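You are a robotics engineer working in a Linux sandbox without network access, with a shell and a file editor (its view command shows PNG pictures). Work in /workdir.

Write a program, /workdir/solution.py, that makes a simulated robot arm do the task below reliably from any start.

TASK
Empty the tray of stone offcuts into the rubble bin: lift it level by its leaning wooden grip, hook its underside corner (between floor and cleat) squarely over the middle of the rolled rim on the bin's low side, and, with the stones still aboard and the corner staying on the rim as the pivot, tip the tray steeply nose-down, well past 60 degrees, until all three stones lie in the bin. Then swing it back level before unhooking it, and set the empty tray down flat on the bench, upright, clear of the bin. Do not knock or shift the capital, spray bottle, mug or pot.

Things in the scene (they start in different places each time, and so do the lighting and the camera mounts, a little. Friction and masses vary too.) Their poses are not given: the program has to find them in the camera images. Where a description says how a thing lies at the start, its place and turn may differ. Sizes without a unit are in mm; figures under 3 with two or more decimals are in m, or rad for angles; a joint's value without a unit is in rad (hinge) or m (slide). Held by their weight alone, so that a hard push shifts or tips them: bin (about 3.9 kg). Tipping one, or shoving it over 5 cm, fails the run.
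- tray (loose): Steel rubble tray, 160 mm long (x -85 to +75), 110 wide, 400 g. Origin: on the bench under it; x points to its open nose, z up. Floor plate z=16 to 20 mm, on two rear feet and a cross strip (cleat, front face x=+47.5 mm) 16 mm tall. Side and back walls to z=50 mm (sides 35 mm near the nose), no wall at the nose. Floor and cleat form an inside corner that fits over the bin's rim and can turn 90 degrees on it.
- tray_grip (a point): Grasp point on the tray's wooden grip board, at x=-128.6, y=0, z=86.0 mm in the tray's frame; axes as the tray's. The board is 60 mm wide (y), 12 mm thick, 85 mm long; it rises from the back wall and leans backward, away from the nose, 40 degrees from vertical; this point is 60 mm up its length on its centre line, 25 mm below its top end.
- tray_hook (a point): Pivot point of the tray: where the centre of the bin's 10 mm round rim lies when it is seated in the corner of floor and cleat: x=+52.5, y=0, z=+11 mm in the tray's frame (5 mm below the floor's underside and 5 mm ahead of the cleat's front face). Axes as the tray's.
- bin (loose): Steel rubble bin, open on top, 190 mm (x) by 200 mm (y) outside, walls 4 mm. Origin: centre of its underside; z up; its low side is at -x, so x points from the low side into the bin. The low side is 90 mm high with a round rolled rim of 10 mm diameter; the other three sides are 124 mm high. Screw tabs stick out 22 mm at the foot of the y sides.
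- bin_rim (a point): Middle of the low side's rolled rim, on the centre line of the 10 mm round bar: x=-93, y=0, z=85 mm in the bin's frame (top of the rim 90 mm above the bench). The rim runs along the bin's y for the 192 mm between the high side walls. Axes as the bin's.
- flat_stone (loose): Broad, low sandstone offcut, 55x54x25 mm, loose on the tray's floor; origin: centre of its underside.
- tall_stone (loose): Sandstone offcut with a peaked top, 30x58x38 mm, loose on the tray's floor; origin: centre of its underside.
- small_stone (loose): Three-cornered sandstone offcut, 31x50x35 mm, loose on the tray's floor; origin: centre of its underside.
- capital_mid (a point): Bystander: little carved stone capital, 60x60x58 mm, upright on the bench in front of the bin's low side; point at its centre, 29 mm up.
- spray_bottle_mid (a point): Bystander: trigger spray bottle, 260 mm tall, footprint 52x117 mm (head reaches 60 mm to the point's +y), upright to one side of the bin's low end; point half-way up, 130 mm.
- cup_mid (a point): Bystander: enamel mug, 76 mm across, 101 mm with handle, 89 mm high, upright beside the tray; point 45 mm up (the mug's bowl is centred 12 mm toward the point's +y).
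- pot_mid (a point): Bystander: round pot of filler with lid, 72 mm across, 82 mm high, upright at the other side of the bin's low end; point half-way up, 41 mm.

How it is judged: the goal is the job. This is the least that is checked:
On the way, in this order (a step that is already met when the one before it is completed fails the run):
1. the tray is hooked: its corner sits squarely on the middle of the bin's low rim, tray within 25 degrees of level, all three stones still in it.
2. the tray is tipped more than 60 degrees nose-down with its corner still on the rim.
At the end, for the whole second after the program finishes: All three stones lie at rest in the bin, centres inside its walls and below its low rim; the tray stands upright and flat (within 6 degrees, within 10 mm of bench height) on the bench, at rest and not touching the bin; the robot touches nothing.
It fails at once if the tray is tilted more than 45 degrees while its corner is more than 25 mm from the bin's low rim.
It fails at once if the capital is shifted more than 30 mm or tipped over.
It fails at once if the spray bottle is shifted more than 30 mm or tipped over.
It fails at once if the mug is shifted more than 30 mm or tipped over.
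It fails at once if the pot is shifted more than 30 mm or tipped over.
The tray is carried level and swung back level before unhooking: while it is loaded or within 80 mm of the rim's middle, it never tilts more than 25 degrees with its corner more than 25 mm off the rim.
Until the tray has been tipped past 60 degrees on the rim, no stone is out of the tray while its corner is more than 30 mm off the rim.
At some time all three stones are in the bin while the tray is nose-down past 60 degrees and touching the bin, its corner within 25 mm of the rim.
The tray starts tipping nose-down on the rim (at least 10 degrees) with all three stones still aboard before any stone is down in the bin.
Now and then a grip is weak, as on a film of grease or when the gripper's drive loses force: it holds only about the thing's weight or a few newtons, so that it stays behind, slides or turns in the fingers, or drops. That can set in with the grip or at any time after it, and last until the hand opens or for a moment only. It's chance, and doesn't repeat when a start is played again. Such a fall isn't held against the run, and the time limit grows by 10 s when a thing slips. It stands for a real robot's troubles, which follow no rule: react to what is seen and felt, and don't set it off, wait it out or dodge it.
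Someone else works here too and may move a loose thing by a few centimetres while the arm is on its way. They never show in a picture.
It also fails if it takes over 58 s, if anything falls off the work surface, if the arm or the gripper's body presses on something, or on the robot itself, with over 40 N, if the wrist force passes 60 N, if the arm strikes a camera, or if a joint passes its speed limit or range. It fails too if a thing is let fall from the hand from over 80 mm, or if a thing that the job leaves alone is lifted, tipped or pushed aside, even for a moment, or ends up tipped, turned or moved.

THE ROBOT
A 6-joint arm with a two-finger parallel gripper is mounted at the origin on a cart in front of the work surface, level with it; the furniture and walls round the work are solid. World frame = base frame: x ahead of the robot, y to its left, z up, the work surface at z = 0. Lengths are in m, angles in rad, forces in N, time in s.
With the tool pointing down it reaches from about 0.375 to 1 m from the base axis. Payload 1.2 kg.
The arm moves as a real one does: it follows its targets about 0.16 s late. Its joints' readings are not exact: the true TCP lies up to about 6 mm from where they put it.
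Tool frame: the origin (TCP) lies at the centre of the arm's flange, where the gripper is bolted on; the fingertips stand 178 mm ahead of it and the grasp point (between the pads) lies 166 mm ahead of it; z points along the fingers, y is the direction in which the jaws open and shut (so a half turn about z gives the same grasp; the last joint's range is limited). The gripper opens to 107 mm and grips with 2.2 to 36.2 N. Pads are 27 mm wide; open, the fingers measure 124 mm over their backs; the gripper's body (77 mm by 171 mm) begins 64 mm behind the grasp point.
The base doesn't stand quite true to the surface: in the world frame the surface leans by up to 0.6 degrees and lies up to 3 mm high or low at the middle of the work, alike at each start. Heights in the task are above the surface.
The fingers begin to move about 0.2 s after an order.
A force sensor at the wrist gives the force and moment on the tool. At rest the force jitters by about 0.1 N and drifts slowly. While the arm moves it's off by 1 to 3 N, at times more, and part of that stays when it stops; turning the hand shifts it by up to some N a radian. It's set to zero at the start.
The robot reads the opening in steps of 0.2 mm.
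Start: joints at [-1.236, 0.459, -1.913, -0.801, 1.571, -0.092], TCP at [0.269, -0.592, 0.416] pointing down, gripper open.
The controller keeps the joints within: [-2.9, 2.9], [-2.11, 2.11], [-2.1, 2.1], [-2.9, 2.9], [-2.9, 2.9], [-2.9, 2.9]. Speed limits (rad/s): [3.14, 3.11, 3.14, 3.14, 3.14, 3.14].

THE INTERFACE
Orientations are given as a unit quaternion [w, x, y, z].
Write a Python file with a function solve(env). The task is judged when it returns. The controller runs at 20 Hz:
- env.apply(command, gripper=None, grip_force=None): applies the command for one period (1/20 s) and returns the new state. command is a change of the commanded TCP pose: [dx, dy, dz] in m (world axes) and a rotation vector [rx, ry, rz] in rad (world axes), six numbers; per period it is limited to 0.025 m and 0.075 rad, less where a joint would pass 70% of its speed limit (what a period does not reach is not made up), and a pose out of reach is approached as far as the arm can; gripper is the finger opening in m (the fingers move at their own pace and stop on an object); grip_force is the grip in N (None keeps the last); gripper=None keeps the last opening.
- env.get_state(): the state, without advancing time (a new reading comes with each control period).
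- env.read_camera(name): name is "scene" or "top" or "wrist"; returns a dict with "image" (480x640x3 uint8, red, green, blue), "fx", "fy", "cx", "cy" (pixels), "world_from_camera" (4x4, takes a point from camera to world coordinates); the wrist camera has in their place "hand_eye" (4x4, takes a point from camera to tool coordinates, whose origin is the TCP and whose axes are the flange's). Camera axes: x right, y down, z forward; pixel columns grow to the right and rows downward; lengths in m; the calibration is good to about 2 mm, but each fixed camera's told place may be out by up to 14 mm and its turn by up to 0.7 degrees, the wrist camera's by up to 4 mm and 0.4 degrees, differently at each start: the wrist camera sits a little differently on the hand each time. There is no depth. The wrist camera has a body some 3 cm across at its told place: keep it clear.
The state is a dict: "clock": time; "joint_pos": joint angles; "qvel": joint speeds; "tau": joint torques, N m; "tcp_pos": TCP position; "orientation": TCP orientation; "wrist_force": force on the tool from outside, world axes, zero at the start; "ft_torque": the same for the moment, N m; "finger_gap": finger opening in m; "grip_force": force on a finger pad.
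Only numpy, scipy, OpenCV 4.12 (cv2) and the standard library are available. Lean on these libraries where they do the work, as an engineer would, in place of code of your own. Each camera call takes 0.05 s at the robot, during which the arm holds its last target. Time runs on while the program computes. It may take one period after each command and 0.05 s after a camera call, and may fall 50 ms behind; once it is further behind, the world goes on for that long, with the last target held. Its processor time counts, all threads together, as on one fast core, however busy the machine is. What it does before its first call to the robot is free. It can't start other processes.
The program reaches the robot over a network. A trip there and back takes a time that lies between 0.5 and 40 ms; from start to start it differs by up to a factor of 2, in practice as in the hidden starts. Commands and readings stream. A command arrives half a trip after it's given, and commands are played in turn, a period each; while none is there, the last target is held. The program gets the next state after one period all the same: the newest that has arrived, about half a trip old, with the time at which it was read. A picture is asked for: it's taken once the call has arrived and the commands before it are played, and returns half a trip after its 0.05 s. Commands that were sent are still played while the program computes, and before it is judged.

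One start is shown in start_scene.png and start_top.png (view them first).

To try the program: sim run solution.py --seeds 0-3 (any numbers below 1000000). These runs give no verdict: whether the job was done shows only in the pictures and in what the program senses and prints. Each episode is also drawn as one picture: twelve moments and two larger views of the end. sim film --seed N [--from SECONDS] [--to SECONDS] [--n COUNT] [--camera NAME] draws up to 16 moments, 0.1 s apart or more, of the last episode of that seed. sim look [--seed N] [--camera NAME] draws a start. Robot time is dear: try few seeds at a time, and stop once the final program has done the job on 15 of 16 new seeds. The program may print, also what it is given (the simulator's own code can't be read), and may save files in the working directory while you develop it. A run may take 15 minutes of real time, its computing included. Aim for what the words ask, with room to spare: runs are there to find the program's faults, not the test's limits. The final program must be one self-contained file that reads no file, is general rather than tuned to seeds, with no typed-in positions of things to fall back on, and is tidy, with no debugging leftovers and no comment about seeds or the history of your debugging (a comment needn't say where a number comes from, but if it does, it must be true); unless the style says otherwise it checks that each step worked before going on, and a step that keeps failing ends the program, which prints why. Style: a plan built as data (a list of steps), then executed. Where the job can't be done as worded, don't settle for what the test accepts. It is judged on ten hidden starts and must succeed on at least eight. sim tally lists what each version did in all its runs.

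View /workdir/start_scene.png

View /workdir/start_top.png

```bash
cd /workdir; ls -la; sim --help; sim run --help; sim look --help; sim film --help; nproc; python3 -c "import cv2,scipy,sys;print(cv2.__version__,scipy.__version__,sys.version)"
```

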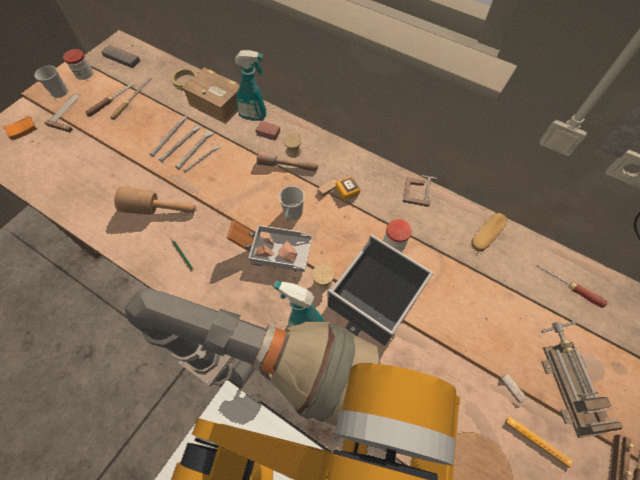

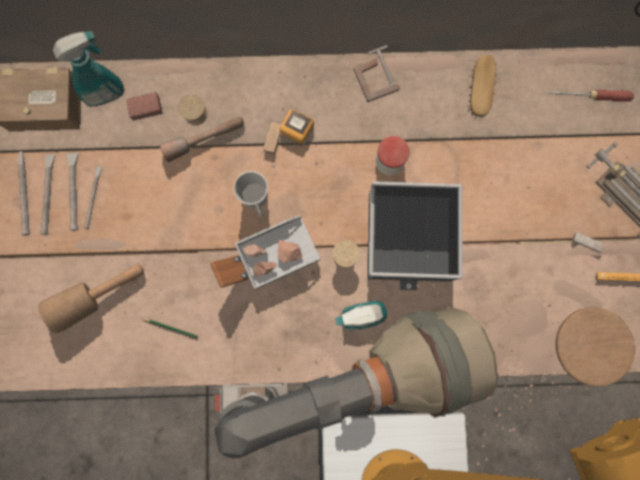

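```text
total 928
drwxr-xr-x  3 agent agent   4096 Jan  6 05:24 .
drwxr-xr-x 23 root  root    4096 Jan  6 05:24 ..
drwxr-xr-x  2 agent agent   4096 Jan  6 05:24 pics
-rw-r--r--  1 agent agent 516534 Jan  1  1970 start_scene.png
-rw-r--r--  1 agent agent 414229 Jan  1  1970 start_top.png
usage: sim [-h] {run,look,film,tally} ...

positional arguments:
  {run,look,film,tally}

options:
  -h, --help            show this help message and exit
usage: sim run [-h] [--seeds SEEDS] [--film] program

positional arguments:
  program

options:
  -h, --help     show this help message and exit
  --seeds SEEDS
  --film
usage: sim look [-h] [--seed SEED] [--camera CAMERA]

options:
  -h, --help       show this help message and exit
  --seed SEED
  --camera CAMERA
usage: sim film [-h] [--seed SEED] [--from START] [--to STOP] [--n N]
                [--camera CAMERA]

options:
  -h, --help       show this help message and exit
  --seed SEED
  --from START
  --to STOP
  --n N
  --camera CAMERA
4
4.12.0 1.16.1 3.13.15 (main, Aug  5 2026, 12:25:43) [GCC 15.3.0]
```

```bash
cd /workdir; for s in 1 2 3 4 5 6; do sim look --seed $s --camera top; done; sim look --seed 1 --camera wrist; sim look --seed 1; ls -la pics; sim tally; python3 -c "import matplotlib, PIL"; pip list 2>/dev/null
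```

```text
picture: /workdir/pics/look_1.png
picture: /workdir/pics/look_2.png
picture: /workdir/pics/look_3.png
picture: /workdir/pics/look_4.png
picture: /workdir/pics/look_5.png
picture: /workdir/pics/look_6.png
picture: /workdir/pics/look_7.png
picture: /workdir/pics/look_8.png
total 3420
drwxr-xr-x 2 agent agent   4096 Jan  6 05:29 .
drwxr-xr-x 3 agent agent   4096 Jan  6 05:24 ..
-rw-r--r-- 1 agent agent 414666 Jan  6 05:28 look_1.png
-rw-r--r-- 1 agent agent 416159 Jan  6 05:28 look_2.png
-rw-r--r-- 1 agent agent 413482 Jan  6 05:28 look_3.png
-rw-r--r-- 1 agent agent 414839 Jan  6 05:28 look_4.png
-rw-r--r-- 1 agent agent 419077 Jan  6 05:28 look_5.png
-rw-r--r-- 1 agent agent 410926 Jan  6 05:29 look_6.png
-rw-r--r-- 1 agent agent 482342 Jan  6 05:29 look_7.png
-rw-r--r-- 1 agent agent 504592 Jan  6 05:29 look_8.png
no runs yet
Traceback (most recent call last):
  File "<string>", line 1, in <module>
    import matplotlib, PIL
ModuleNotFoundError: No module named 'matplotlib'
```

```bash
cd /workdir; python3 -c "
import cv2,numpy as np
I=[cv2.imread(f'pics/look_{i}.png') for i in range(1,9)]
print([i.shape for i in I])
cv2.imwrite('m.png',np.vstack([np.hstack(I[0:2]),np.hstack(I[2:4]),np.hstack(I[4:6]),np.hstack(I[6:8])]))"
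```

View /workdir/m.png

```text
[(480, 640, 3), (480, 640, 3), (480, 640, 3), (480, 640, 3), (480, 640, 3), (480, 640, 3), (480, 640, 3), (480, 640, 3)]
```

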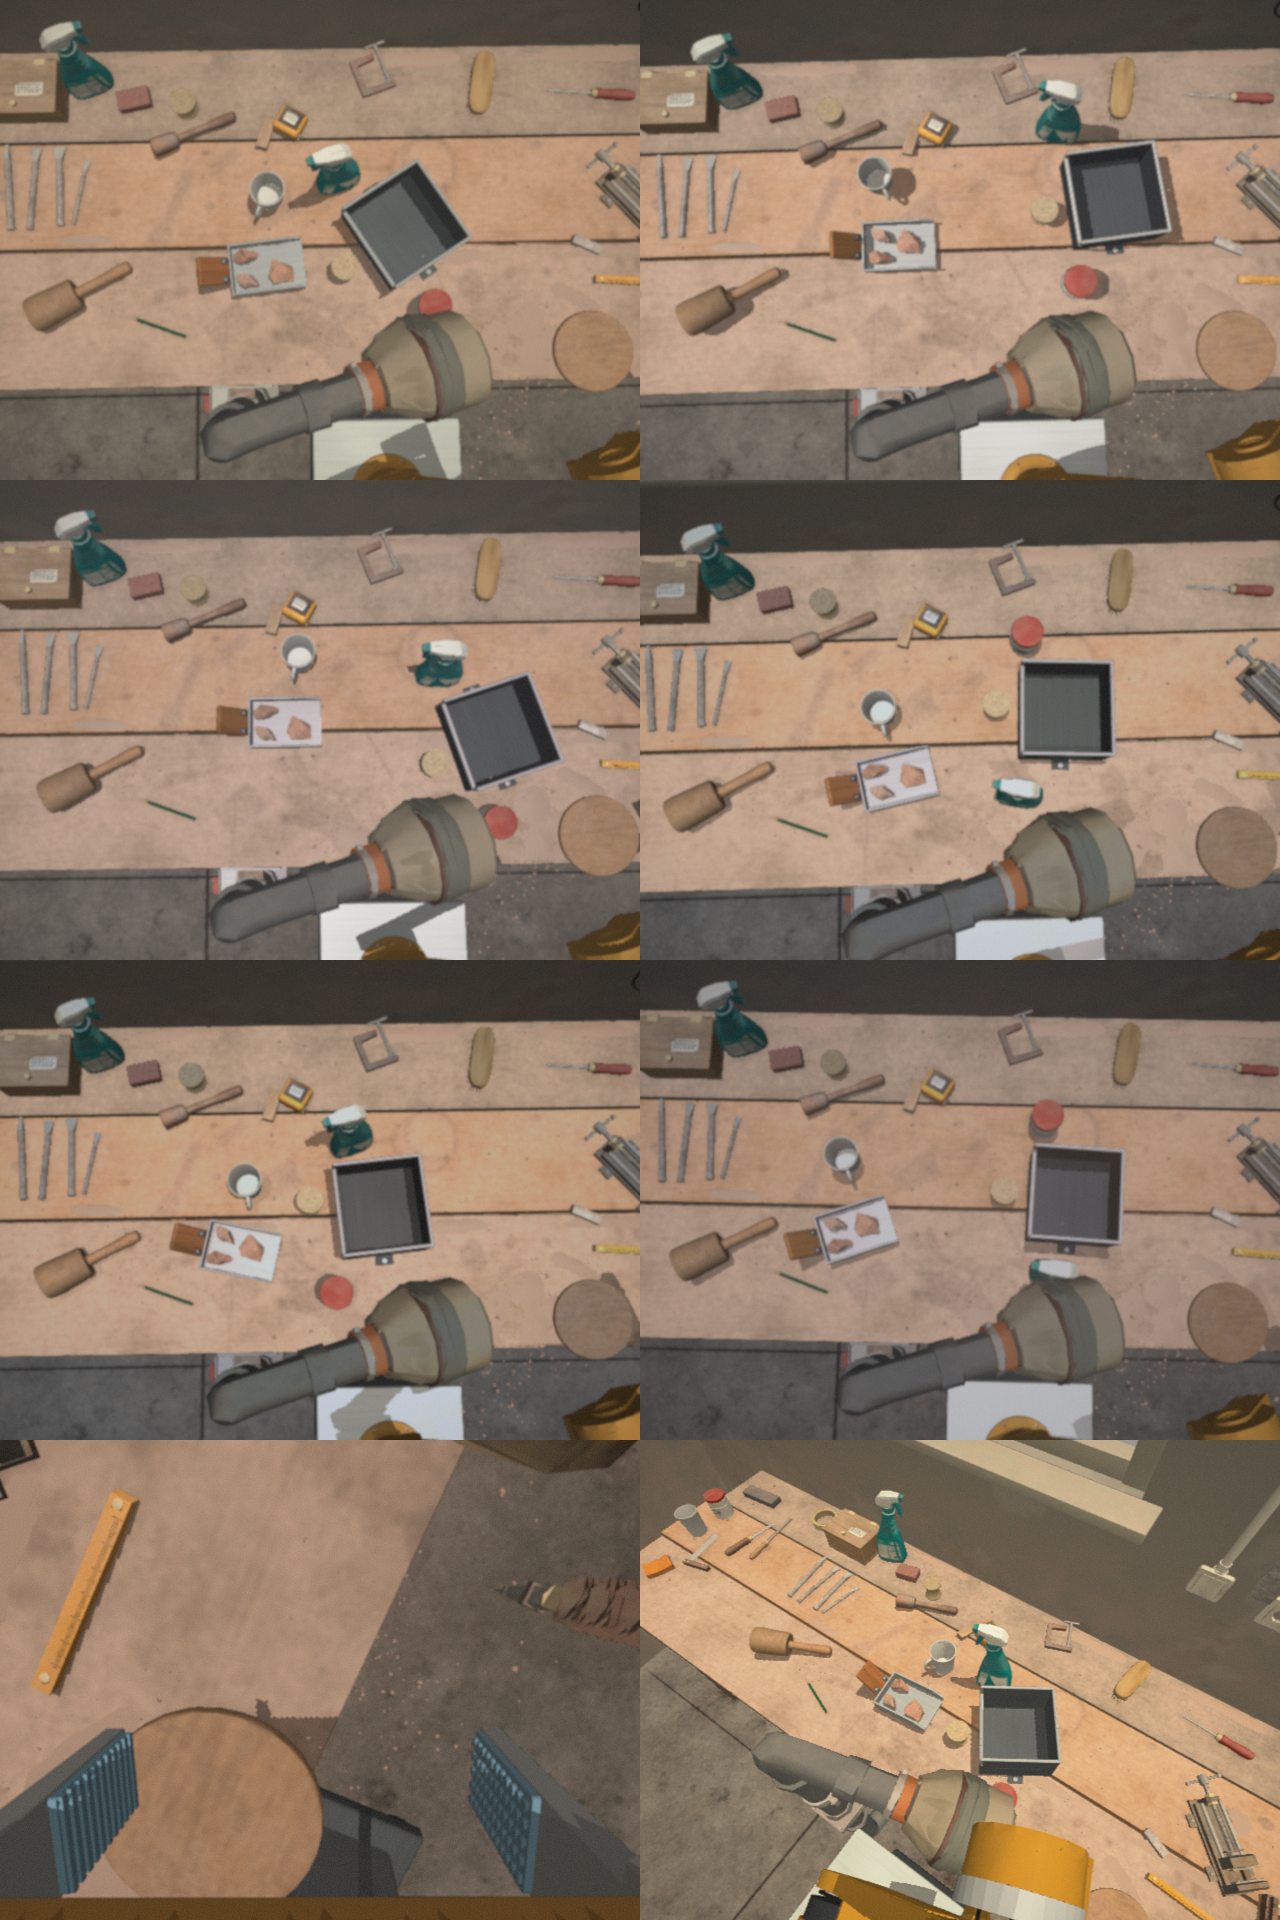

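```bash
cd /workdir; mkdir -p d; cat > probe.py <<'E'
import numpy as np, cv2, pickle, time
def solve(env):
    np.set_printoptions(precision=4,suppress=True)
    s=env.get_state(); print(s)
    out={'s':s}
    for n in ['top','scene','wrist']:
        c=env.read_camera(n); out[n]=c
        print(n,{k:v for k,v in c.items() if k!='image'})
    pickle.dump(out,open('d/probe.pkl','wb'))
    print([a for a in dir(env) if not a.startswith('__')])
    for i in range(20): s=env.apply([0,0,0.005,0,0,0]); print(s['clock'],s['tcp_pos'],s['joint_pos'])
E
sim run probe.py --seeds 1; ls pics d
```

```text
seed 1: ran (2.49 s)
  peaks (forces smoothed over 0.04 s; joint_speed as a share of its limit): {'wrist_N': 0.63, 'joint_speed': 0.08}
  printed:
    {'clock': 0.0, 'joint_pos': array([-1.2364,  0.4591, -1.9133, -0.8   ,  1.5708, -0.0924]), 'qvel': array([-0.0005,  0.0005, -0.0016,  0.0005,  0.0026,  0.0016]), 'tau': array([  0.1024, -20.8359,   8.2885,  -1.9708,   0.0133,   0.0099]), 'tcp_pos': array([ 0.269 , -0.5917,  0.4155]), 'orientation': array([-0.0005,  0.8408, -0.5413, -0.0006]), 'wrist_force': array([0., 0., 0.]), 'ft_torque': array([0.0098, 0.0065, 0.0037]), 'grip_force': 0.0, 'finger_gap': 0.106769}
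    top {'fx': 621.084158956675, 'fy': 621.084158956675, 'cx': 324.7306470815618, 'cy': 232.215052369775, 'world_from_camera': array([[-0.0189, -0.9912,  0.1309,  0.3696],
           [-0.9998,  0.019 ,  0.    ,  0.1427],
           [-0.0025, -0.1309, -0.9914,  1.3895],
           [ 0.    ,  0.    ,  0.    ,  1.    ]])}
    scene {'fx': 404.7880817651956, 'fy': 404.7880817651956, 'cx': 319.87497497175514, 'cy': 242.36797410656987, 'world_from_camera': array([[ 0.5606, -0.7302,  0.3907,  0.1682],
           [-0.8281, -0.4888,  0.2745, -0.1506],
           [-0.0095, -0.4774, -0.8786,  1.0499],
           [ 0.    ,  0.    ,  0.    ,  1.    ]])}
    wrist {'fx': 524.2075865939182, 'fy': 524.2075865939182, 'cx': 324.83830769051235, 'cy': 239.85441509625844, 'hand_eye': array([[ 0.0004, -0.9709, -0.2394,  0.0651],
           [ 1.    ,  0.0003,  0.0004,  0.0051],
           [-0.0003, -0.2394,  0.9709,  0.0201],
           [ 0.    ,  0.    ,  0.    ,  1.    ]])}
    ['MotionError', 'apply', 'get_state', 'read_camera']
    0.2333 [ 0.269  -0.5917  0.4155] [-1.2364  0.4591 -1.9133 -0.8     1.5708 -0.0924]
    0.2833 [ 0.269  -0.5916  0.4155] [-1.2364  0.4588 -1.913  -0.7985  1.5708 -0.0924]
    0.3333 [ 0.269  -0.5917  0.4167] [-1.2364  0.4568 -1.911  -0.7924  1.5708 -0.0924]
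    0.3833 [ 0.2691 -0.5918  0.42  ] [-1.2364  0.4522 -1.9073 -0.7838  1.5708 -0.0924]
    0.4333 [ 0.2691 -0.5919  0.4247] [-1.2364  0.4457 -1.9023 -0.7737  1.5708 -0.0924]
    0.4833 [ 0.2691 -0.5919  0.4302] [-1.2364  0.4382 -1.8968 -0.7625  1.5708 -0.0924]
    0.5333 [ 0.2691 -0.5918  0.4357] [-1.2364  0.4306 -1.8911 -0.7506  1.5708 -0.0924]
    0.5833 [ 0.2691 -0.5917  0.4411] [-1.2364  0.4231 -1.8854 -0.7383  1.5708 -0.0924]
    0.6333 [ 0.269  -0.5917  0.4463] [-1.2364  0.4161 -1.8796 -0.7258  1.5708 -0.0924]
    0.6833 [ 0.269  -0.5916  0.4513] [-1.2364  0.4094 -1.8736 -0.7132  1.5708 -0.0924]
    0.7333 [ 0.269  -0.5916  0.4562] [-1.2364  0.403  -1.8675 -0.7006  1.5708 -0.0924]
    0.7833 [ 0.269  -0.5917  0.4611] [-1.2364  0.3967 -1.8613 -0.6879  1.5708 -0.0924]
    0.8333 [ 0.2691 -0.5917  0.466 ] [-1.2364  0.3905 -1.855  -0.6752  1.5708 -0.0924]
    0.8833 [ 0.2691 -0.5917  0.4709] [-1.2364  0.3845 -1.8485 -0.6625  1.5708 -0.0924]
    0.9333 [ 0.2691 -0.5917  0.4758] [-1.2364  0.3784 -1.8419 -0.6498  1.5708 -0.0924]
    0.9833 [ 0.2691 -0.5918  0.4808] [-1.2364  0.3725 -1.8352 -0.637   1.5708 -0.0924]
    1.0333 [ 0.2691 -0.5918  0.4858] [-1.2364  0.3667 -1.8283 -0.6243  1.5708 -0.0924]
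    1.0833 [ 0.2691 -0.5918  0.4907] [-1.2364  0.3609 -1.8214 -0.6116  1.5708 -0.0924]
    1.1333 [ 0.2691 -0.5918  0.4957] [-1.2364  0.3553 -1.8143 -0.5988  1.5708 -0.0924]
    1.1833 [ 0.2691 -0.5918  0.5007] [-1.2364  0.3497 -1.8071 -0.5861  1.5708 -0.0924]
seed 1 drawn, picture: /workdir/pics/film_1_1.png
1 run
d:
probe.pkl

pics:
film_1_1.png
look_1.png
look_2.png
look_3.png
look_4.png
look_5.png
look_6.png
look_7.png
look_8.png
```

View /workdir/pics/film_1_1.png

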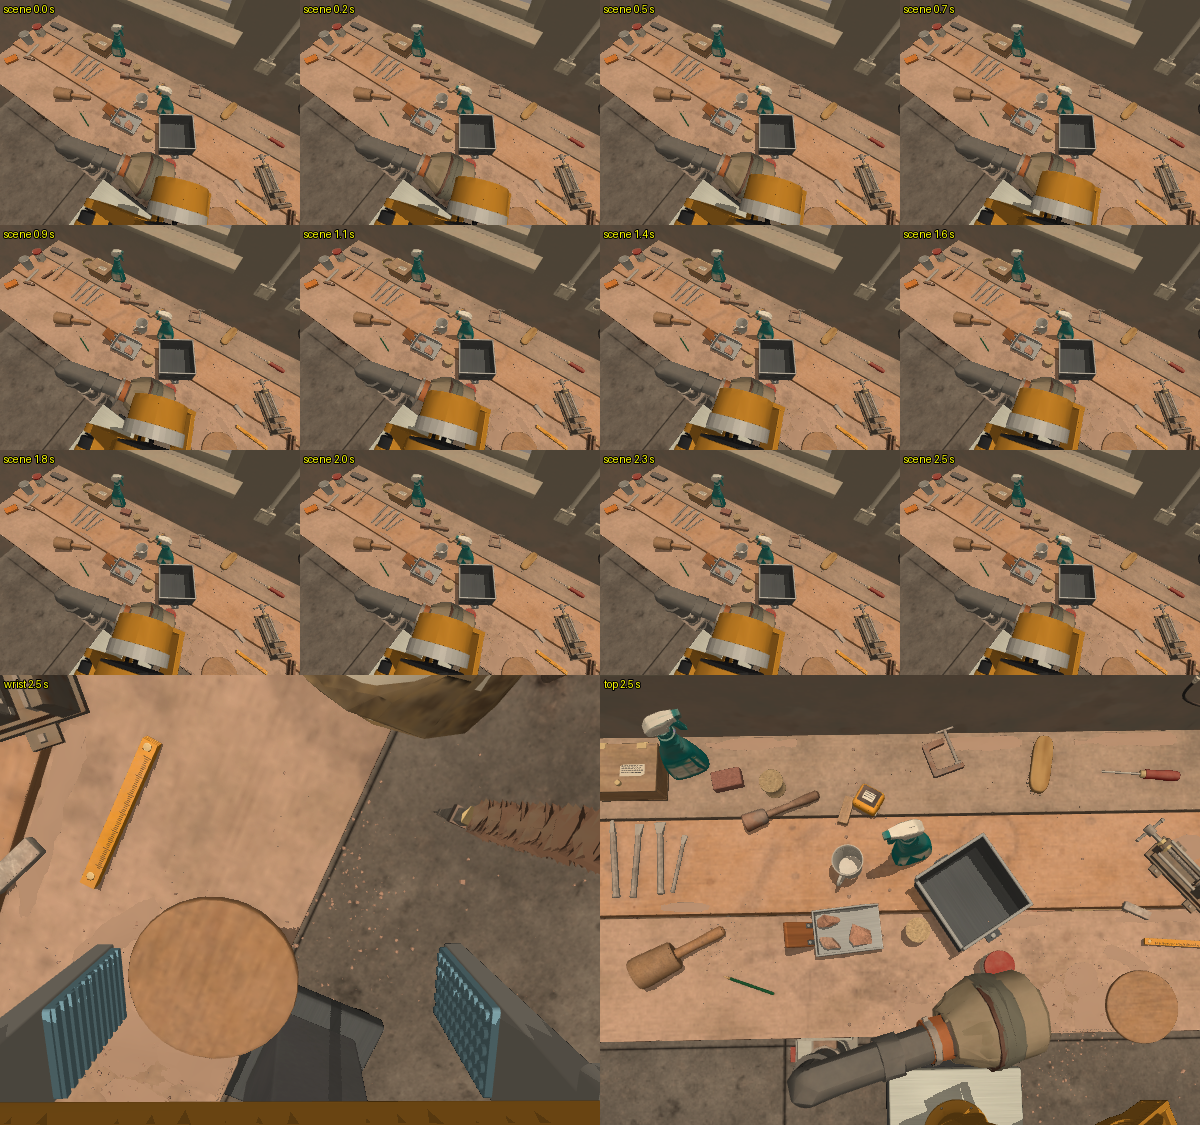

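```bash
cd /workdir; cat > tri.py <<'E'
import pickle,numpy as np,cv2
np.set_printoptions(precision=3,suppress=True)
d=pickle.load(open('d/probe.pkl','rb'))
def ray(c,u,v):
    T=c['world_from_camera'];r=T[:3,:3]@[(u-c['cx'])/c['fx'],(v-c['cy'])/c['fy'],1];return T[:3,3],r/np.linalg.norm(r)
def tri(a,b):
    o1,r1=ray(d['top'],*a);o2,r2=ray(d['scene'],*b)
    t=np.linalg.lstsq(np.c_[r1,-r2],o2-o1,rcond=None)[0]
    return o1+t[0]*r1,o2+t[1]*r2
print(tri((372,385),(263,371)));print(tri((225,435),(128,312)));print(tri((450,365),(345,395)))
for p in [(212,273),(267,267),(405,225),(320,385),(320,50),(0,240),(640,240),(390,470)]:
    o,r=ray(d['top'],*p);print(p,o-r*o[2]/r[2])
cv2.imwrite('m.png',cv2.resize(np.vstack([d['top']['image'],d['scene']['image']])[:,:,::-1],None,fx=2,fy=2,interpolation=cv2.INTER_CUBIC))
E
python3 tri.py
```

View /workdir/m.png

```text
(array([0.232, 0.057, 0.159]), array([0.237, 0.054, 0.158]))
(array([0.165, 0.322, 0.276]), array([0.168, 0.321, 0.276]))
(array([ 0.268, -0.094,  0.167]), array([ 0.293, -0.118,  0.17 ]))
(212, 273) [0.466 0.397 0.   ]
(267, 267) [0.477 0.274 0.   ]
(405, 225) [ 0.566 -0.039  0.   ]
(320, 385) [0.217 0.159 0.   ]
(320, 50) [0.985 0.146 0.   ]
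(0, 240) [0.549 0.875 0.   ]
(640, 240) [ 0.522 -0.566  0.   ]
(390, 470) [0.035 0.012 0.   ]
```

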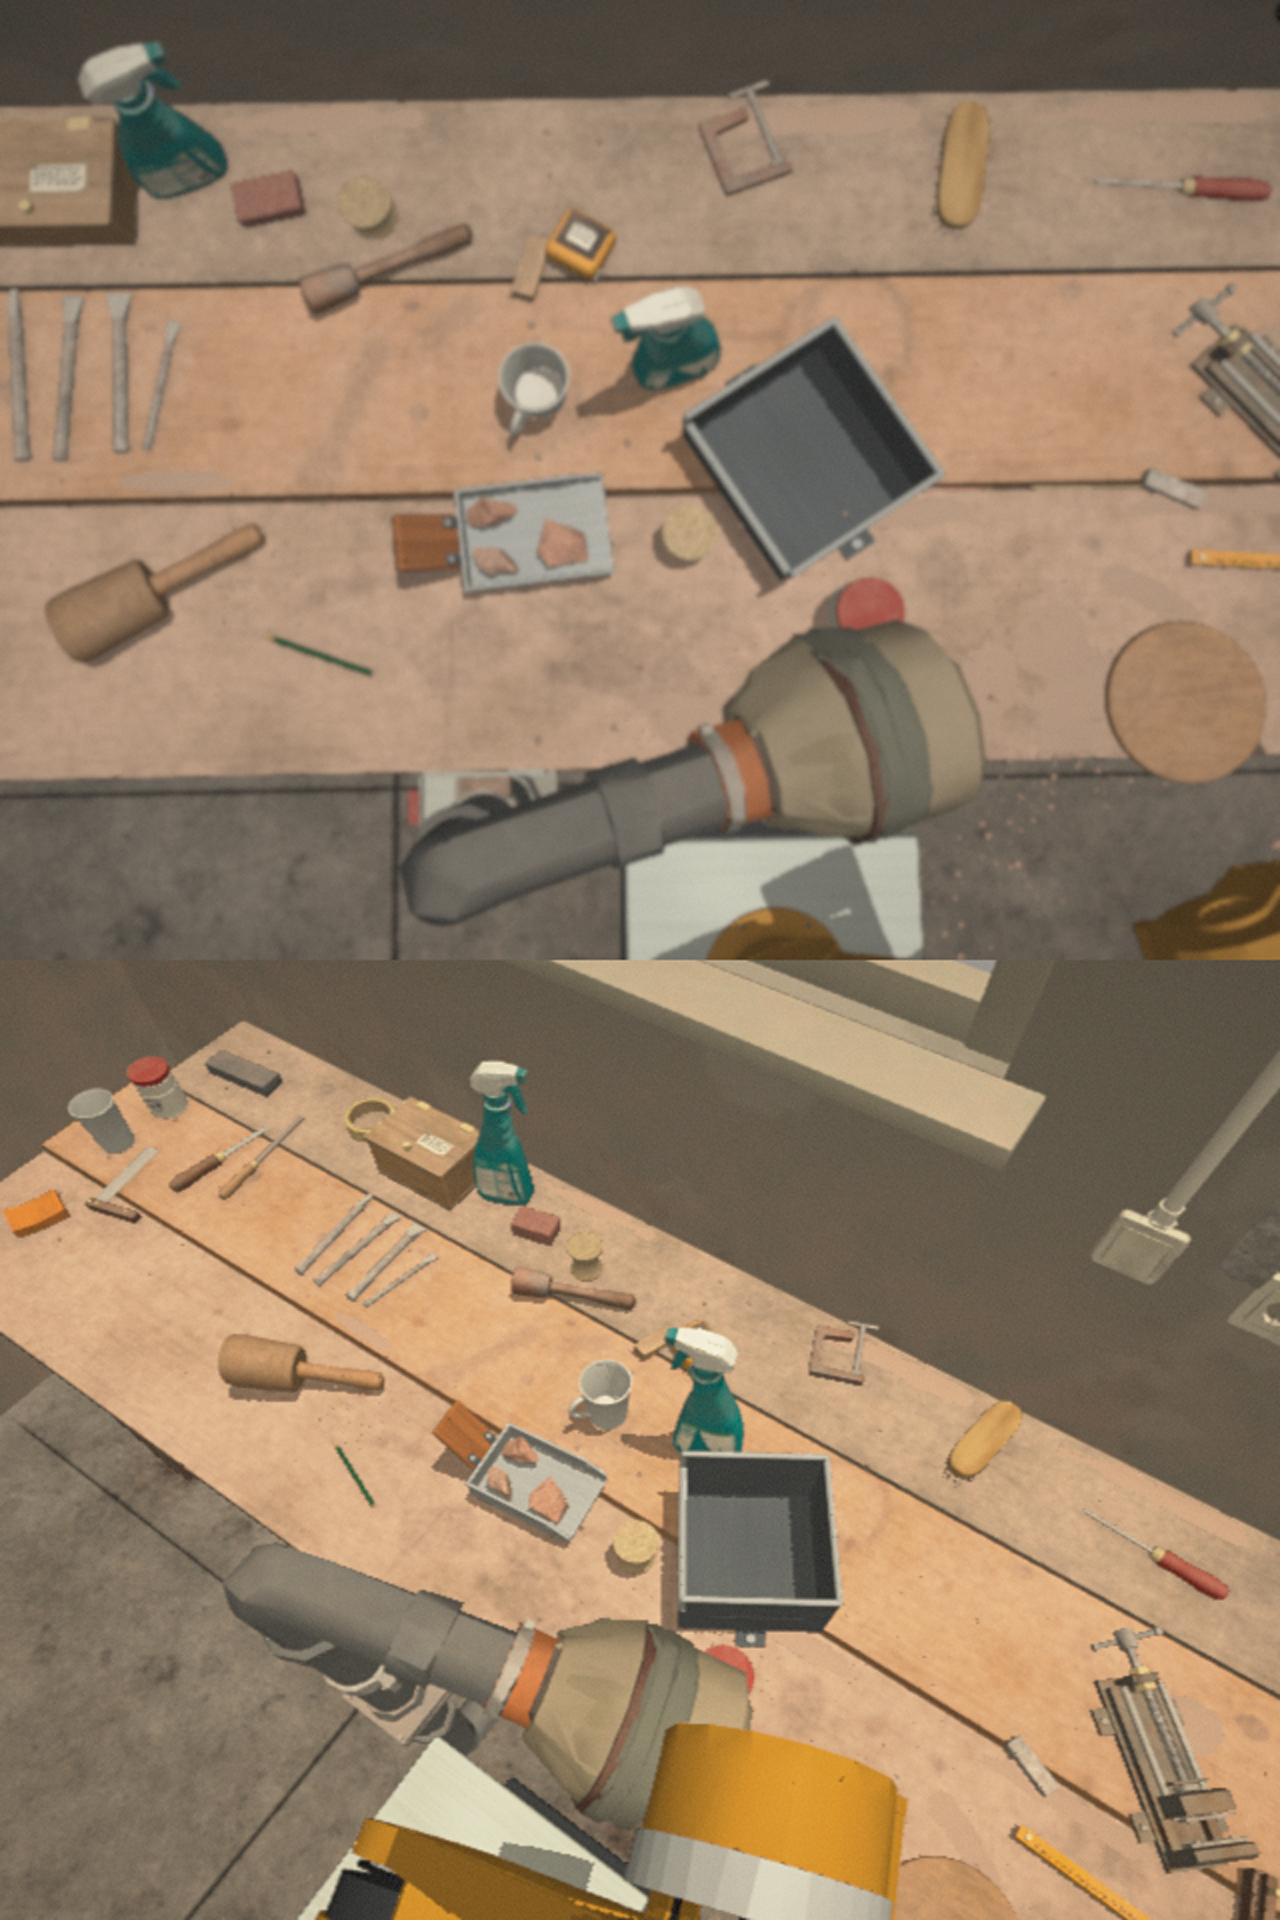

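```bash
cd /workdir; cat >> tri.py <<'E'
def pl(p,z):
    o,r=ray(d['top'],*p);return o+r*(z-o[2])/r[2]
print('tray',pl((228,246),.05),pl((232,297),.05),pl((301,238),.035),pl((305,288),.035),pl((197,271),.105))
print('bin',[pl(p,.124) for p in [(342,213),(417,160),(470,236),(393,288)]])
E
python3 tri.py | tail -2
```

```text
tray [0.52  0.353 0.05 ] [0.41  0.344 0.05 ] [0.537 0.195 0.035] [0.427 0.188 0.035] [0.463 0.409 0.105]
bin [array([0.576, 0.106, 0.124]), array([ 0.685, -0.053,  0.124]), array([ 0.523, -0.155,  0.124]), array([0.42 , 0.006, 0.124])]
```

```bash
cd /workdir; cat > ex1.py <<'E'
import numpy as np, cv2, pickle
from scipy.spatial.transform import Rotation as R
def T(p,r=np.eye(3)):
    M=np.eye(4);M[:3,:3]=r;M[:3,3]=p;return M
Rz=lambda a:R.from_euler('z',a).as_matrix()
Ry=lambda a:R.from_euler('y',a).as_matrix()
a=np.radians(40)
z=np.array([np.sin(a),0,-np.cos(a)]);x=np.array([0,1.,0]);G=T([-.1286,0,.086],np.c_[x,np.cross(z,x),z])@T([0,0,-.166])
def solve(env):
    np.set_printoptions(precision=4,suppress=True)
    log=[];pics=[]
    def pose(s): return T(s['tcp_pos'],R.from_quat(s['orientation'],scalar_first=True).as_matrix())
    cur=[pose(env.get_state())]
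    def ap(c,**k):
        s=env.apply(c,**k);log.append(s);return s
    def move(M,dur,**k):
        n=int(dur*20);dp=M[:3,3]-cur[0][:3,3];dr=R.from_matrix(M[:3,:3]@cur[0][:3,:3].T).as_rotvec()
        u=np.diff(.5-.5*np.cos(np.linspace(0,np.pi,n+1)))
        for w in u: ap(np.r_[dp,dr]*w,**k)
        cur[0]=M
        for i in range(8): s=ap(np.zeros(6))
        print(round(s['clock'],2),'err',pose(s)[:3,3]-M[:3,3],'q',s['joint_pos'],'F',s['wrist_force'],s['ft_torque'],s['finger_gap'])
    def snap(tag):
        pics.append(dict(tag=tag,s=env.get_state(),**{n:env.read_camera(n) for n in ['wrist','top','scene']}))
    snap('start')
    tray=T([.474,.264,0],Rz(np.radians(-83.8)));bn=T([.551,-.024,0],Rz(np.radians(-56.5)))
    D=np.array([[0,1,0],[1,0,0],[0,0,-1.]]).T
    move(T([.45,-.35,.55],R.from_euler('z',-.6).as_matrix()@np.diag([1,-1,-1.])),1.5)
    move(T([.58,0,.52],np.diag([1,-1,-1.])),1.8);snap('bin')
    move(T([.52,.25,.50],np.diag([1,-1,-1.])),1.5);snap('tray')
    move(tray@G@T([0,0,-.13]),2,gripper=.07);snap('pre13')
    move(tray@G@T([0,0,-.06]),1);snap('pre6')
    pickle.dump((log,pics),open('d/ex1.pkl','wb'))
E
sim run ex1.py --seeds 1; python3 -c "
import pickle,cv2,numpy as np
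l,p=pickle.load(open('d/ex1.pkl','rb'))
I=[q['wrist']['image'][:,:,::-1] for q in p[1:]]
cv2.imwrite('m.png',cv2.resize(np.vstack([np.hstack(I[:2]),np.hstack(I[2:4])]),None,fx=1.5,fy=1.5,interpolation=cv2.INTER_CUBIC))"
```

View /workdir/m.png

```text
seed 1: ran (12.03 s)
  peaks (forces smoothed over 0.04 s; joint_speed as a share of its limit): {'wrist_N': 0.6, 'joint_speed': 0.19}
  printed:
    2.08 err [-0.0003 -0.0005  0.0004] q [-0.7675  0.1592 -1.9214 -0.5109  1.5709 -0.1665] F [0.9905 1.3558 0.0858] [ 0.0109 -0.0014  0.0313] 0.106769
    4.28 err [-0.0002 -0.0005  0.0009] q [-0.1045  0.2082 -1.9496 -0.5889  1.5709 -0.1037] F [ 0.856   2.6739 -0.4882] [ 0.0131 -0.0015  0.0547] 0.106769
    6.37 err [ 0.0001 -0.0005  0.0008] q [ 0.3431  0.2274 -1.9883 -0.6465  1.5701  0.3439] F [ 0.4355  2.3915 -0.3442] [ 0.0134 -0.0047  0.0482] 0.106769
    8.95 err [ 0.0001 -0.0003  0.001 ] q [ 0.8662  0.675  -1.6054 -0.1879  1.084   0.8903] F [ 0.6917  3.8045 -0.7027] [0.4217 0.0419 0.0635] 0.070097
    10.54 err [-0.      0.0001  0.0009] q [ 0.821   0.7072 -1.7473 -0.3834  1.0616  0.8449] F [ 0.7762  3.7027 -0.649 ] [0.4225 0.0462 0.0696] 0.070097
seed 1 drawn, picture: /workdir/pics/film_2_1.png
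1 run
```

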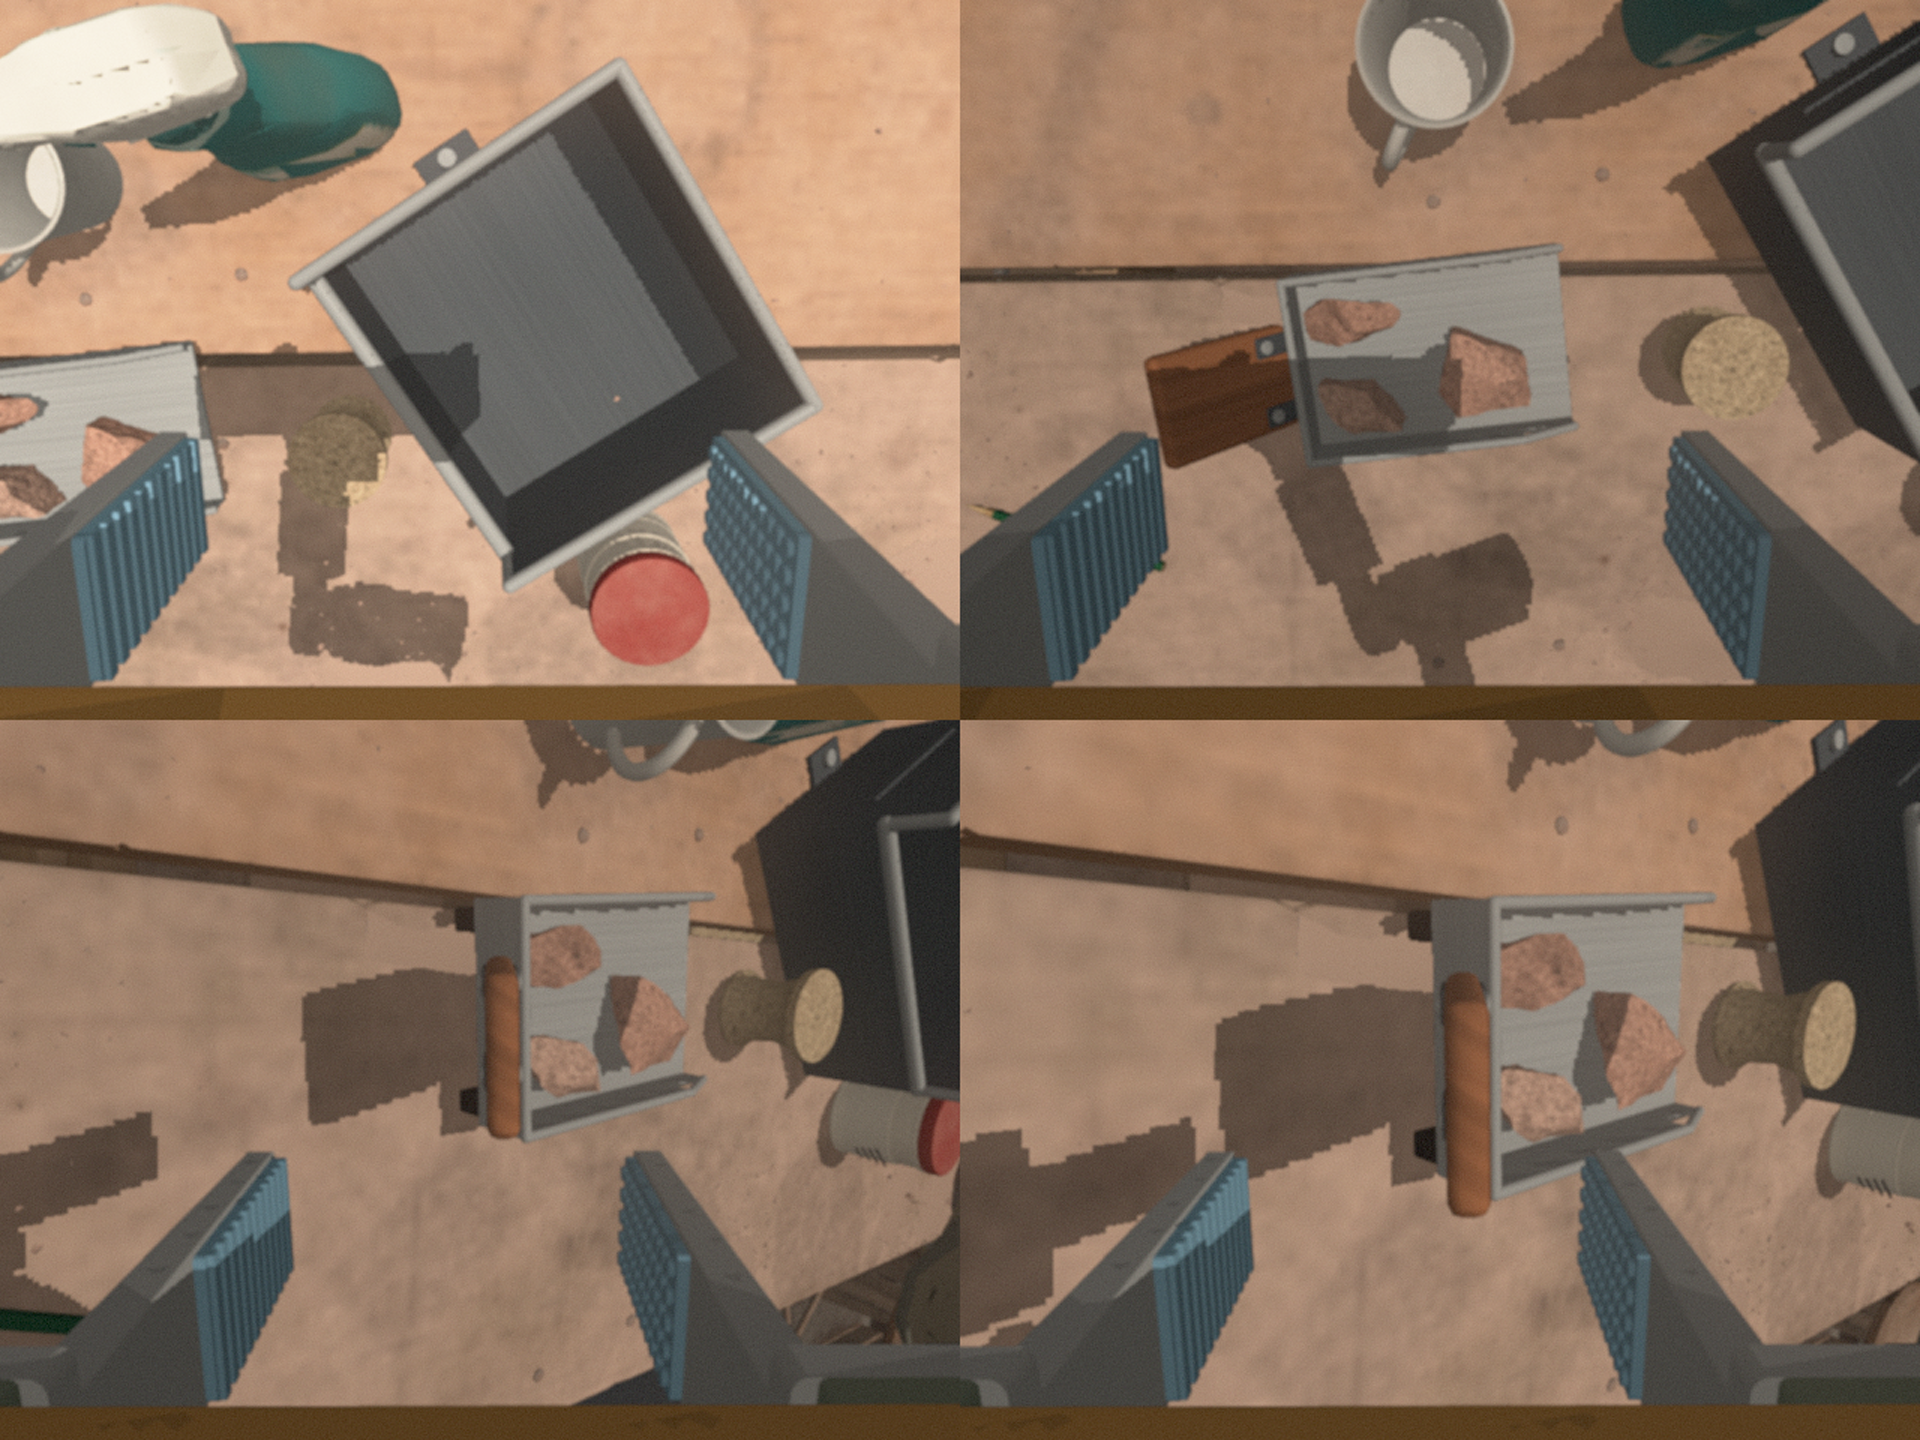

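```bash
cd /workdir; cat > kin.py <<'E'
import pickle,numpy as np
from scipy.spatial.transform import Rotation as R
from scipy.optimize import least_squares
np.set_printoptions(precision=4,suppress=True)
l,p=pickle.load(open('d/ex1.pkl','rb'))
Q=np.array([s['joint_pos'] for s in l]);P=np.array([s['tcp_pos'] for s in l]);O=R.from_quat([s['orientation'] for s in l],scalar_first=True).as_matrix()
def fk(q,k):
    h,a2,a3,d4,d5,d6,a1=k
    rz=R.from_euler('z',q[0]).as_matrix();ry=lambda a:R.from_euler('y',a).as_matrix()
    R2=rz@ry(q[1]);R3=R2@ry(-q[2]);R4=R3@ry(q[3])
    p=np.array([0,0,h])+rz@[a1,d4,0]+R2@[0,0,a2]+R3@[0,0,a3]+R4@[0,0,d5]
    return p,R4
for i in [0,100,-1]:
    p,R4=fk(Q[i],np.zeros(7));print(Q[i]);print(R4.T@O[i])
def f(k):
    return np.concatenate([fk(q,k)[0]+k[5]*o[:,2]-p for q,p,o in zip(Q,P,O)])
r=least_squares(f,np.r_[.2,.4,.4,0,.1,.1,0]);print(r.x,np.abs(r.fun).max())
E
python3 kin.py
```

```text
[-1.2364  0.4591 -1.9133 -0.8     1.5708 -0.0924]
[[-0.      0.      1.    ]
 [ 0.0923 -0.9957  0.    ]
 [ 0.9957  0.0923  0.    ]]
[ 0.1394  0.1931 -2.003  -0.6287  1.5706  0.1384]
[[-0.     -0.0002  1.    ]
 [-0.138  -0.9904 -0.0002]
 [ 0.9904 -0.138   0.    ]]
[ 0.821   0.7072 -1.7473 -0.3834  1.0616  0.8449]
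[[-0.3646 -0.3236  0.8731]
 [-0.653  -0.5796 -0.4875]
 [ 0.6638 -0.7479 -0.    ]]
[0.2636 0.5184 0.3791 0.06   0.1538 0.0402 0.    ] 3.3306690738754696e-16
```

```bash
cd /workdir; cat > study.py <<'E'
import pickle,numpy as np
from scipy.spatial.transform import Rotation as R
np.set_printoptions(precision=2,suppress=True,linewidth=200)
d=pickle.load(open('d/probe.pkl','rb'));c=d['top']
def pl(p,z):
    M=c['world_from_camera'];r=M[:3,:3]@[(p[0]-c['cx'])/c['fx'],(p[1]-c['cy'])/c['fy'],1];o=M[:3,3];return o+r*(z-o[2])/r[2]
def T(p=(0,0,0),r=np.eye(3)):
    M=np.eye(4);M[:3,:3]=r;M[:3,3]=p;return M
Rz=lambda a:R.from_euler('z',a).as_matrix()
Ry=lambda a:R.from_euler('y',a).as_matrix()
h,a2,a3,d4,d5,d6=.2636,.5184,.3791,.06,.1538,.0402
def ik(M,br=1):
    z=M[:3,2];w=M[:3,3]-d6*z
    q1=np.arctan2(w[1],w[0])-np.arcsin(d4/np.hypot(*w[:2]))
    r=Rz(q1).T;w=r@w;z=r@z;x=r@M[:3,0]
    a=np.array([-z[2],0,z[0]])*br;a/=np.linalg.norm(a)
    pit=np.arctan2(a[0],a[2])%(2*np.pi)
    v=w-d5*a-[0,0,h];D=np.hypot(v[0],v[2])
    q3=-np.arccos(np.clip((D*D-a2*a2-a3*a3)/(2*a2*a3),-1,1))
    q2=np.arctan2(v[0],v[2])-np.arctan2(a3*np.sin(-q3),a2+a3*np.cos(q3))
    O=Ry(pit).T@r@M[:3,:3]
    return np.array([q1,q2,q3,pit-q2+q3,np.arctan2(O[0,2],-O[1,2]),np.arctan2(O[2,1],O[2,0])])
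if __name__=='__main__':
  l,p=pickle.load(open('d/ex1.pkl','rb'))
  for s in [l[0],l[-1]]: print(s['joint_pos'],ik(T(s['tcp_pos'],R.from_quat(s['orientation'],scalar_first=True).as_matrix())))
  S=[((372,230),0,(280,252),22),((368,252),34,(269,267),6),((428,200),8,(262,246),2),((455,270),20,(288,242),0),((381,229),-1,(260,297),13),((338,248),7,(243,291),-10),((390,233),-2,(220,269),20)]
  a=np.radians(40);z=np.array([np.sin(a),0,-np.cos(a)]);x=np.array([0,1.,0])
  for rim,by,tr,ty in S:
    Tr=T(pl(tr,.03)*[1,1,0],Rz(np.radians(ty-90)));Rim=T(pl(rim,.085),Rz(np.radians(by-90)))
    print('tray',Tr[:2,3],'rim',Rim[:2,3],by)
    for br,phi in [(1,0),(1,20),(1,30),(1,40),(1,50),(-1,0),(-1,-15)]:
        G=T([-.1286,0,.086],np.c_[x,np.cross(z,x),z]@Ry(-np.radians(phi)))@T([0,0,-.166])
        Ps=[Tr@G,T([0,0,.12])@Tr@G]+[Rim@T(r=Ry(np.radians(t)))@T([-.0525,0,-.011])@G for t in (0,20,40,60,80)]
        Q=np.array([ik(P,br) for P in Ps]);print('  ',br,phi,'q3',Q[:,2],'q4',Q[:,3].min().round(2),Q[:,3].max().round(2),'q5',Q[:,4].min().round(2),Q[:,4].max().round(2),'q6',Q[:,5].min().round(2),Q[:,5].max().round(2))
E
python3 study.py
```

```text
[-1.24  0.46 -1.91 -0.8   1.57 -0.09] [-1.24  0.46 -1.91 -0.8   1.57  0.09]
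[ 0.82  0.71 -1.75 -0.38  1.06  0.84] [ 0.82  0.71 -1.75 -0.38  1.06 -0.84]
tray [0.51 0.24] rim [0.54 0.04] 0
   1 0 q3 [-2.04 -1.98 -1.95 -2.06 -2.13 -2.15 -2.1 ] q4 -0.9 -0.56 q5 0.93 2.22 q6 -0.6 0.44
   1 20 q3 [-1.8  -1.72 -1.71 -1.82 -1.89 -1.89 -1.83] q4 -0.35 -0.04 q5 1.1 2.07 q6 -0.7 0.58
   1 30 q3 [-1.67 -1.59 -1.59 -1.7  -1.76 -1.76 -1.7 ] q4 -0.12 0.17 q5 1.19 1.99 q6 -0.73 0.63
   1 40 q3 [-1.55 -1.47 -1.47 -1.58 -1.63 -1.64 -1.58] q4 0.08 0.36 q5 1.27 1.91 q6 -0.75 0.66
   1 50 q3 [-1.43 -1.36 -1.37 -1.46 -1.51 -1.51 -1.46] q4 0.28 0.54 q5 1.36 1.82 q6 -0.75 0.69
   -1 0 q3 [-1.05 -1.05 -1.   -1.12 -1.22 -1.28 -1.31] q4 2.7 2.93 q5 -2.22 -0.93 q6 -3.02 3.01
   -1 -15 q3 [-1.24 -1.21 -1.16 -1.29 -1.39 -1.44 -1.45] q4 2.4 2.62 q5 -2.31 -0.83 q6 -3.11 3.0
tray [0.47 0.27] rim [0.5  0.05] 34
   1 0 q3 [-1.84 -1.77 -2.54 -2.49 -2.35 -2.15 -1.9 ] q4 -1.5 -0.11 q5 0.87 2.01 q6 -0.81 0.98
   1 20 q3 [-1.63 -1.55 -2.29 -2.25 -2.13 -1.95 -1.71] q4 -0.72 0.17 q5 0.93 1.78 q6 -0.85 0.97
   1 30 q3 [-1.53 -1.45 -2.16 -2.13 -2.02 -1.85 -1.63] q4 -0.43 0.3 q5 0.98 1.66 q6 -0.85 0.95
   1 40 q3 [-1.43 -1.35 -2.03 -2.01 -1.91 -1.75 -1.55] q4 -0.17 0.43 q5 1.04 1.56 q6 -0.85 0.93
   1 50 q3 [-1.34 -1.26 -1.92 -1.89 -1.8  -1.66 -1.48] q4 0.05 0.56 q5 1.1 1.58 q6 -0.83 0.9
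   -1 0 q3 [-0.8  -0.82 -1.7  -1.67 -1.55 -1.4  -1.24] q4 2.23 3.18 q5 -2.01 -0.87 q6 -2.95 3.09
   -1 -15 q3 [-0.97 -0.97 -1.87 -1.81 -1.69 -1.52 -1.35] q4 1.87 2.92 q5 -2.19 -0.88 q6 -2.97 2.41
tray [0.52 0.28] rim [ 0.61 -0.08] 8
   1 0 q3 [-1.67 -1.6  -2.11 -2.11 -2.05 -1.93 -1.74] q4 -1.03 -0.19 q5 0.88 2.13 q6 -0.83 0.74
   1 20 q3 [-1.45 -1.37 -1.84 -1.85 -1.79 -1.67 -1.48] q4 -0.41 0.22 q5 0.98 1.92 q6 -0.87 0.8
   1 30 q3 [-1.34 -1.25 -1.7  -1.72 -1.66 -1.54 -1.35] q4 -0.15 0.4 q5 1.05 1.81 q6 -0.87 0.81
   1 40 q3 [-1.23 -1.15 -1.57 -1.58 -1.53 -1.41 -1.23] q4 0.1 0.57 q5 1.12 1.71 q6 -0.87 0.81
   1 50 q3 [-1.13 -1.05 -1.43 -1.44 -1.39 -1.28 -1.11] q4 0.33 0.73 q5 1.19 1.61 q6 -0.85 0.81
   -1 0 q3 [-0.36 -0.41 -1.14 -1.15 -1.09 -0.97 -0.83] q4 2.65 3.43 q5 -2.13 -0.88 q6 -3.13 2.94
   -1 -15 q3 [-0.64 -0.65 -1.34 -1.34 -1.28 -1.15 -1.  ] q4 2.25 3.12 q5 -2.28 -0.86 q6 -3.13 2.39
tray [0.53 0.22] rim [ 0.46 -0.13] 20
   1 0 q3 [-1.76 -1.7  -2.72 -2.62 -2.44 -2.19 -1.91] q4 -1.84 -0.06 q5 0.87 1.94 q6 -0.79 1.09
   1 20 q3 [-1.54 -1.46 -2.46 -2.39 -2.23 -2.01 -1.75] q4 -0.93 0.17 q5 0.89 1.7 q6 -0.84 1.05
   1 30 q3 [-1.43 -1.35 -2.33 -2.27 -2.13 -1.92 -1.68] q4 -0.59 0.3 q5 0.93 1.59 q6 -0.85 1.02
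   1 40 q3 [-1.33 -1.24 -2.2  -2.15 -2.02 -1.84 -1.61] q4 -0.31 0.47 q5 0.98 1.47 q6 -0.84 0.99
   1 50 q3 [-1.22 -1.15 -2.08 -2.04 -1.93 -1.76 -1.56] q4 -0.07 0.62 q5 1.04 1.57 q6 -0.83 0.95
   -1 0 q3 [-0.61 -0.64 -1.89 -1.82 -1.67 -1.48 -1.29] q4 2.05 3.28 q5 -1.94 -0.87 q6 -3.06 2.35
   -1 -15 q3 [-0.82 -0.83 -2.05 -1.96 -1.79 -1.59 -1.39] q4 1.7 2.99 q5 -2.14 -0.87 q6 -2.83 2.44
tray [0.41 0.29] rim [0.55 0.02] -1
   1 0 q3 [-1.97 -1.9  -1.96 -2.07 -2.13 -2.15 -2.09] q4 -0.88 -0.35 q5 0.96 2.22 q6 -0.81 0.46
   1 20 q3 [-1.77 -1.69 -1.72 -1.83 -1.89 -1.89 -1.82] q4 -0.34 0.02 q5 1.14 2.06 q6 -0.85 0.6
   1 30 q3 [-1.68 -1.6  -1.6  -1.71 -1.76 -1.76 -1.69] q4 -0.1 0.18 q5 1.24 1.98 q6 -0.85 0.64
   1 40 q3 [-1.59 -1.51 -1.49 -1.58 -1.64 -1.63 -1.57] q4 0.1 0.37 q5 1.33 1.89 q6 -0.84 0.67
   1 50 q3 [-1.5  -1.43 -1.38 -1.47 -1.51 -1.51 -1.46] q4 0.25 0.55 q5 1.42 1.81 q6 -0.83 0.69
   -1 0 q3 [-1.03 -1.06 -1.01 -1.13 -1.23 -1.28 -1.3 ] q4 2.7 3.04 q5 -2.22 -0.96 q6 -3.0 3.03
   -1 -15 q3 [-1.17 -1.18 -1.18 -1.31 -1.4  -1.44 -1.44] q4 2.4 2.8 q5 -2.31 -0.84 q6 -3.09 3.02
tray [0.42 0.32] rim [0.51 0.12] 7
   1 0 q3 [-1.64 -1.56 -1.99 -2.11 -2.19 -2.21 -2.17] q4 -0.9 -0.03 q5 0.98 2.22 q6 -1.1 0.44
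   1 20 q3 [-1.49 -1.4  -1.76 -1.87 -1.95 -1.96 -1.91] q4 -0.37 0.22 q5 1.17 2.07 q6 -1.07 0.58
   1 30 q3 [-1.42 -1.34 -1.64 -1.76 -1.82 -1.83 -1.78] q4 -0.13 0.33 q5 1.27 1.99 q6 -1.05 0.63
   1 40 q3 [-1.36 -1.28 -1.54 -1.64 -1.7  -1.71 -1.66] q4 0.1 0.44 q5 1.36 1.91 q6 -1.02 0.66
   1 50 q3 [-1.3  -1.23 -1.44 -1.53 -1.58 -1.59 -1.55] q4 0.32 0.56 q5 1.45 1.83 q6 -0.98 0.68
   -1 0 q3 [-0.44 -0.5  -1.08 -1.21 -1.31 -1.38 -1.41] q4 2.65 3.47 q5 -2.22 -0.98 q6 -3.03 2.98
   -1 -15 q3 [-0.62 -0.66 -1.23 -1.36 -1.47 -1.53 -1.54] q4 2.36 3.29 q5 -2.31 -0.85 q6 -3.12 2.97
tray [0.47 0.37] rim [0.54 0.  ] -2
   1 0 q3 [-1.74 -1.68 -2.   -2.1  -2.16 -2.17 -2.1 ] q4 -0.89 -0.3 q5 0.96 2.21 q6 -0.71 0.48
   1 20 q3 [-1.5  -1.42 -1.76 -1.86 -1.91 -1.91 -1.84] q4 -0.35 0.13 q5 1.14 2.05 q6 -0.79 0.61
   1 30 q3 [-1.38 -1.3  -1.64 -1.74 -1.79 -1.78 -1.71] q4 -0.11 0.32 q5 1.23 1.97 q6 -0.8 0.65
   1 40 q3 [-1.26 -1.18 -1.53 -1.62 -1.66 -1.66 -1.59] q4 0.12 0.49 q5 1.32 1.88 q6 -0.81 0.68
   1 50 q3 [-1.15 -1.07 -1.42 -1.5  -1.54 -1.53 -1.48] q4 0.33 0.66 q5 1.41 1.8 q6 -0.8 0.7
   -1 0 q3 [-0.51 -0.54 -1.07 -1.18 -1.27 -1.31 -1.33] q4 2.67 3.3 q5 -2.21 -0.96 q6 -2.98 3.04
   -1 -15 q3 [-0.77 -0.76 -1.23 -1.35 -1.43 -1.47 -1.46] q4 2.38 2.98 q5 -2.31 -0.84 q6 -3.07 3.04
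```

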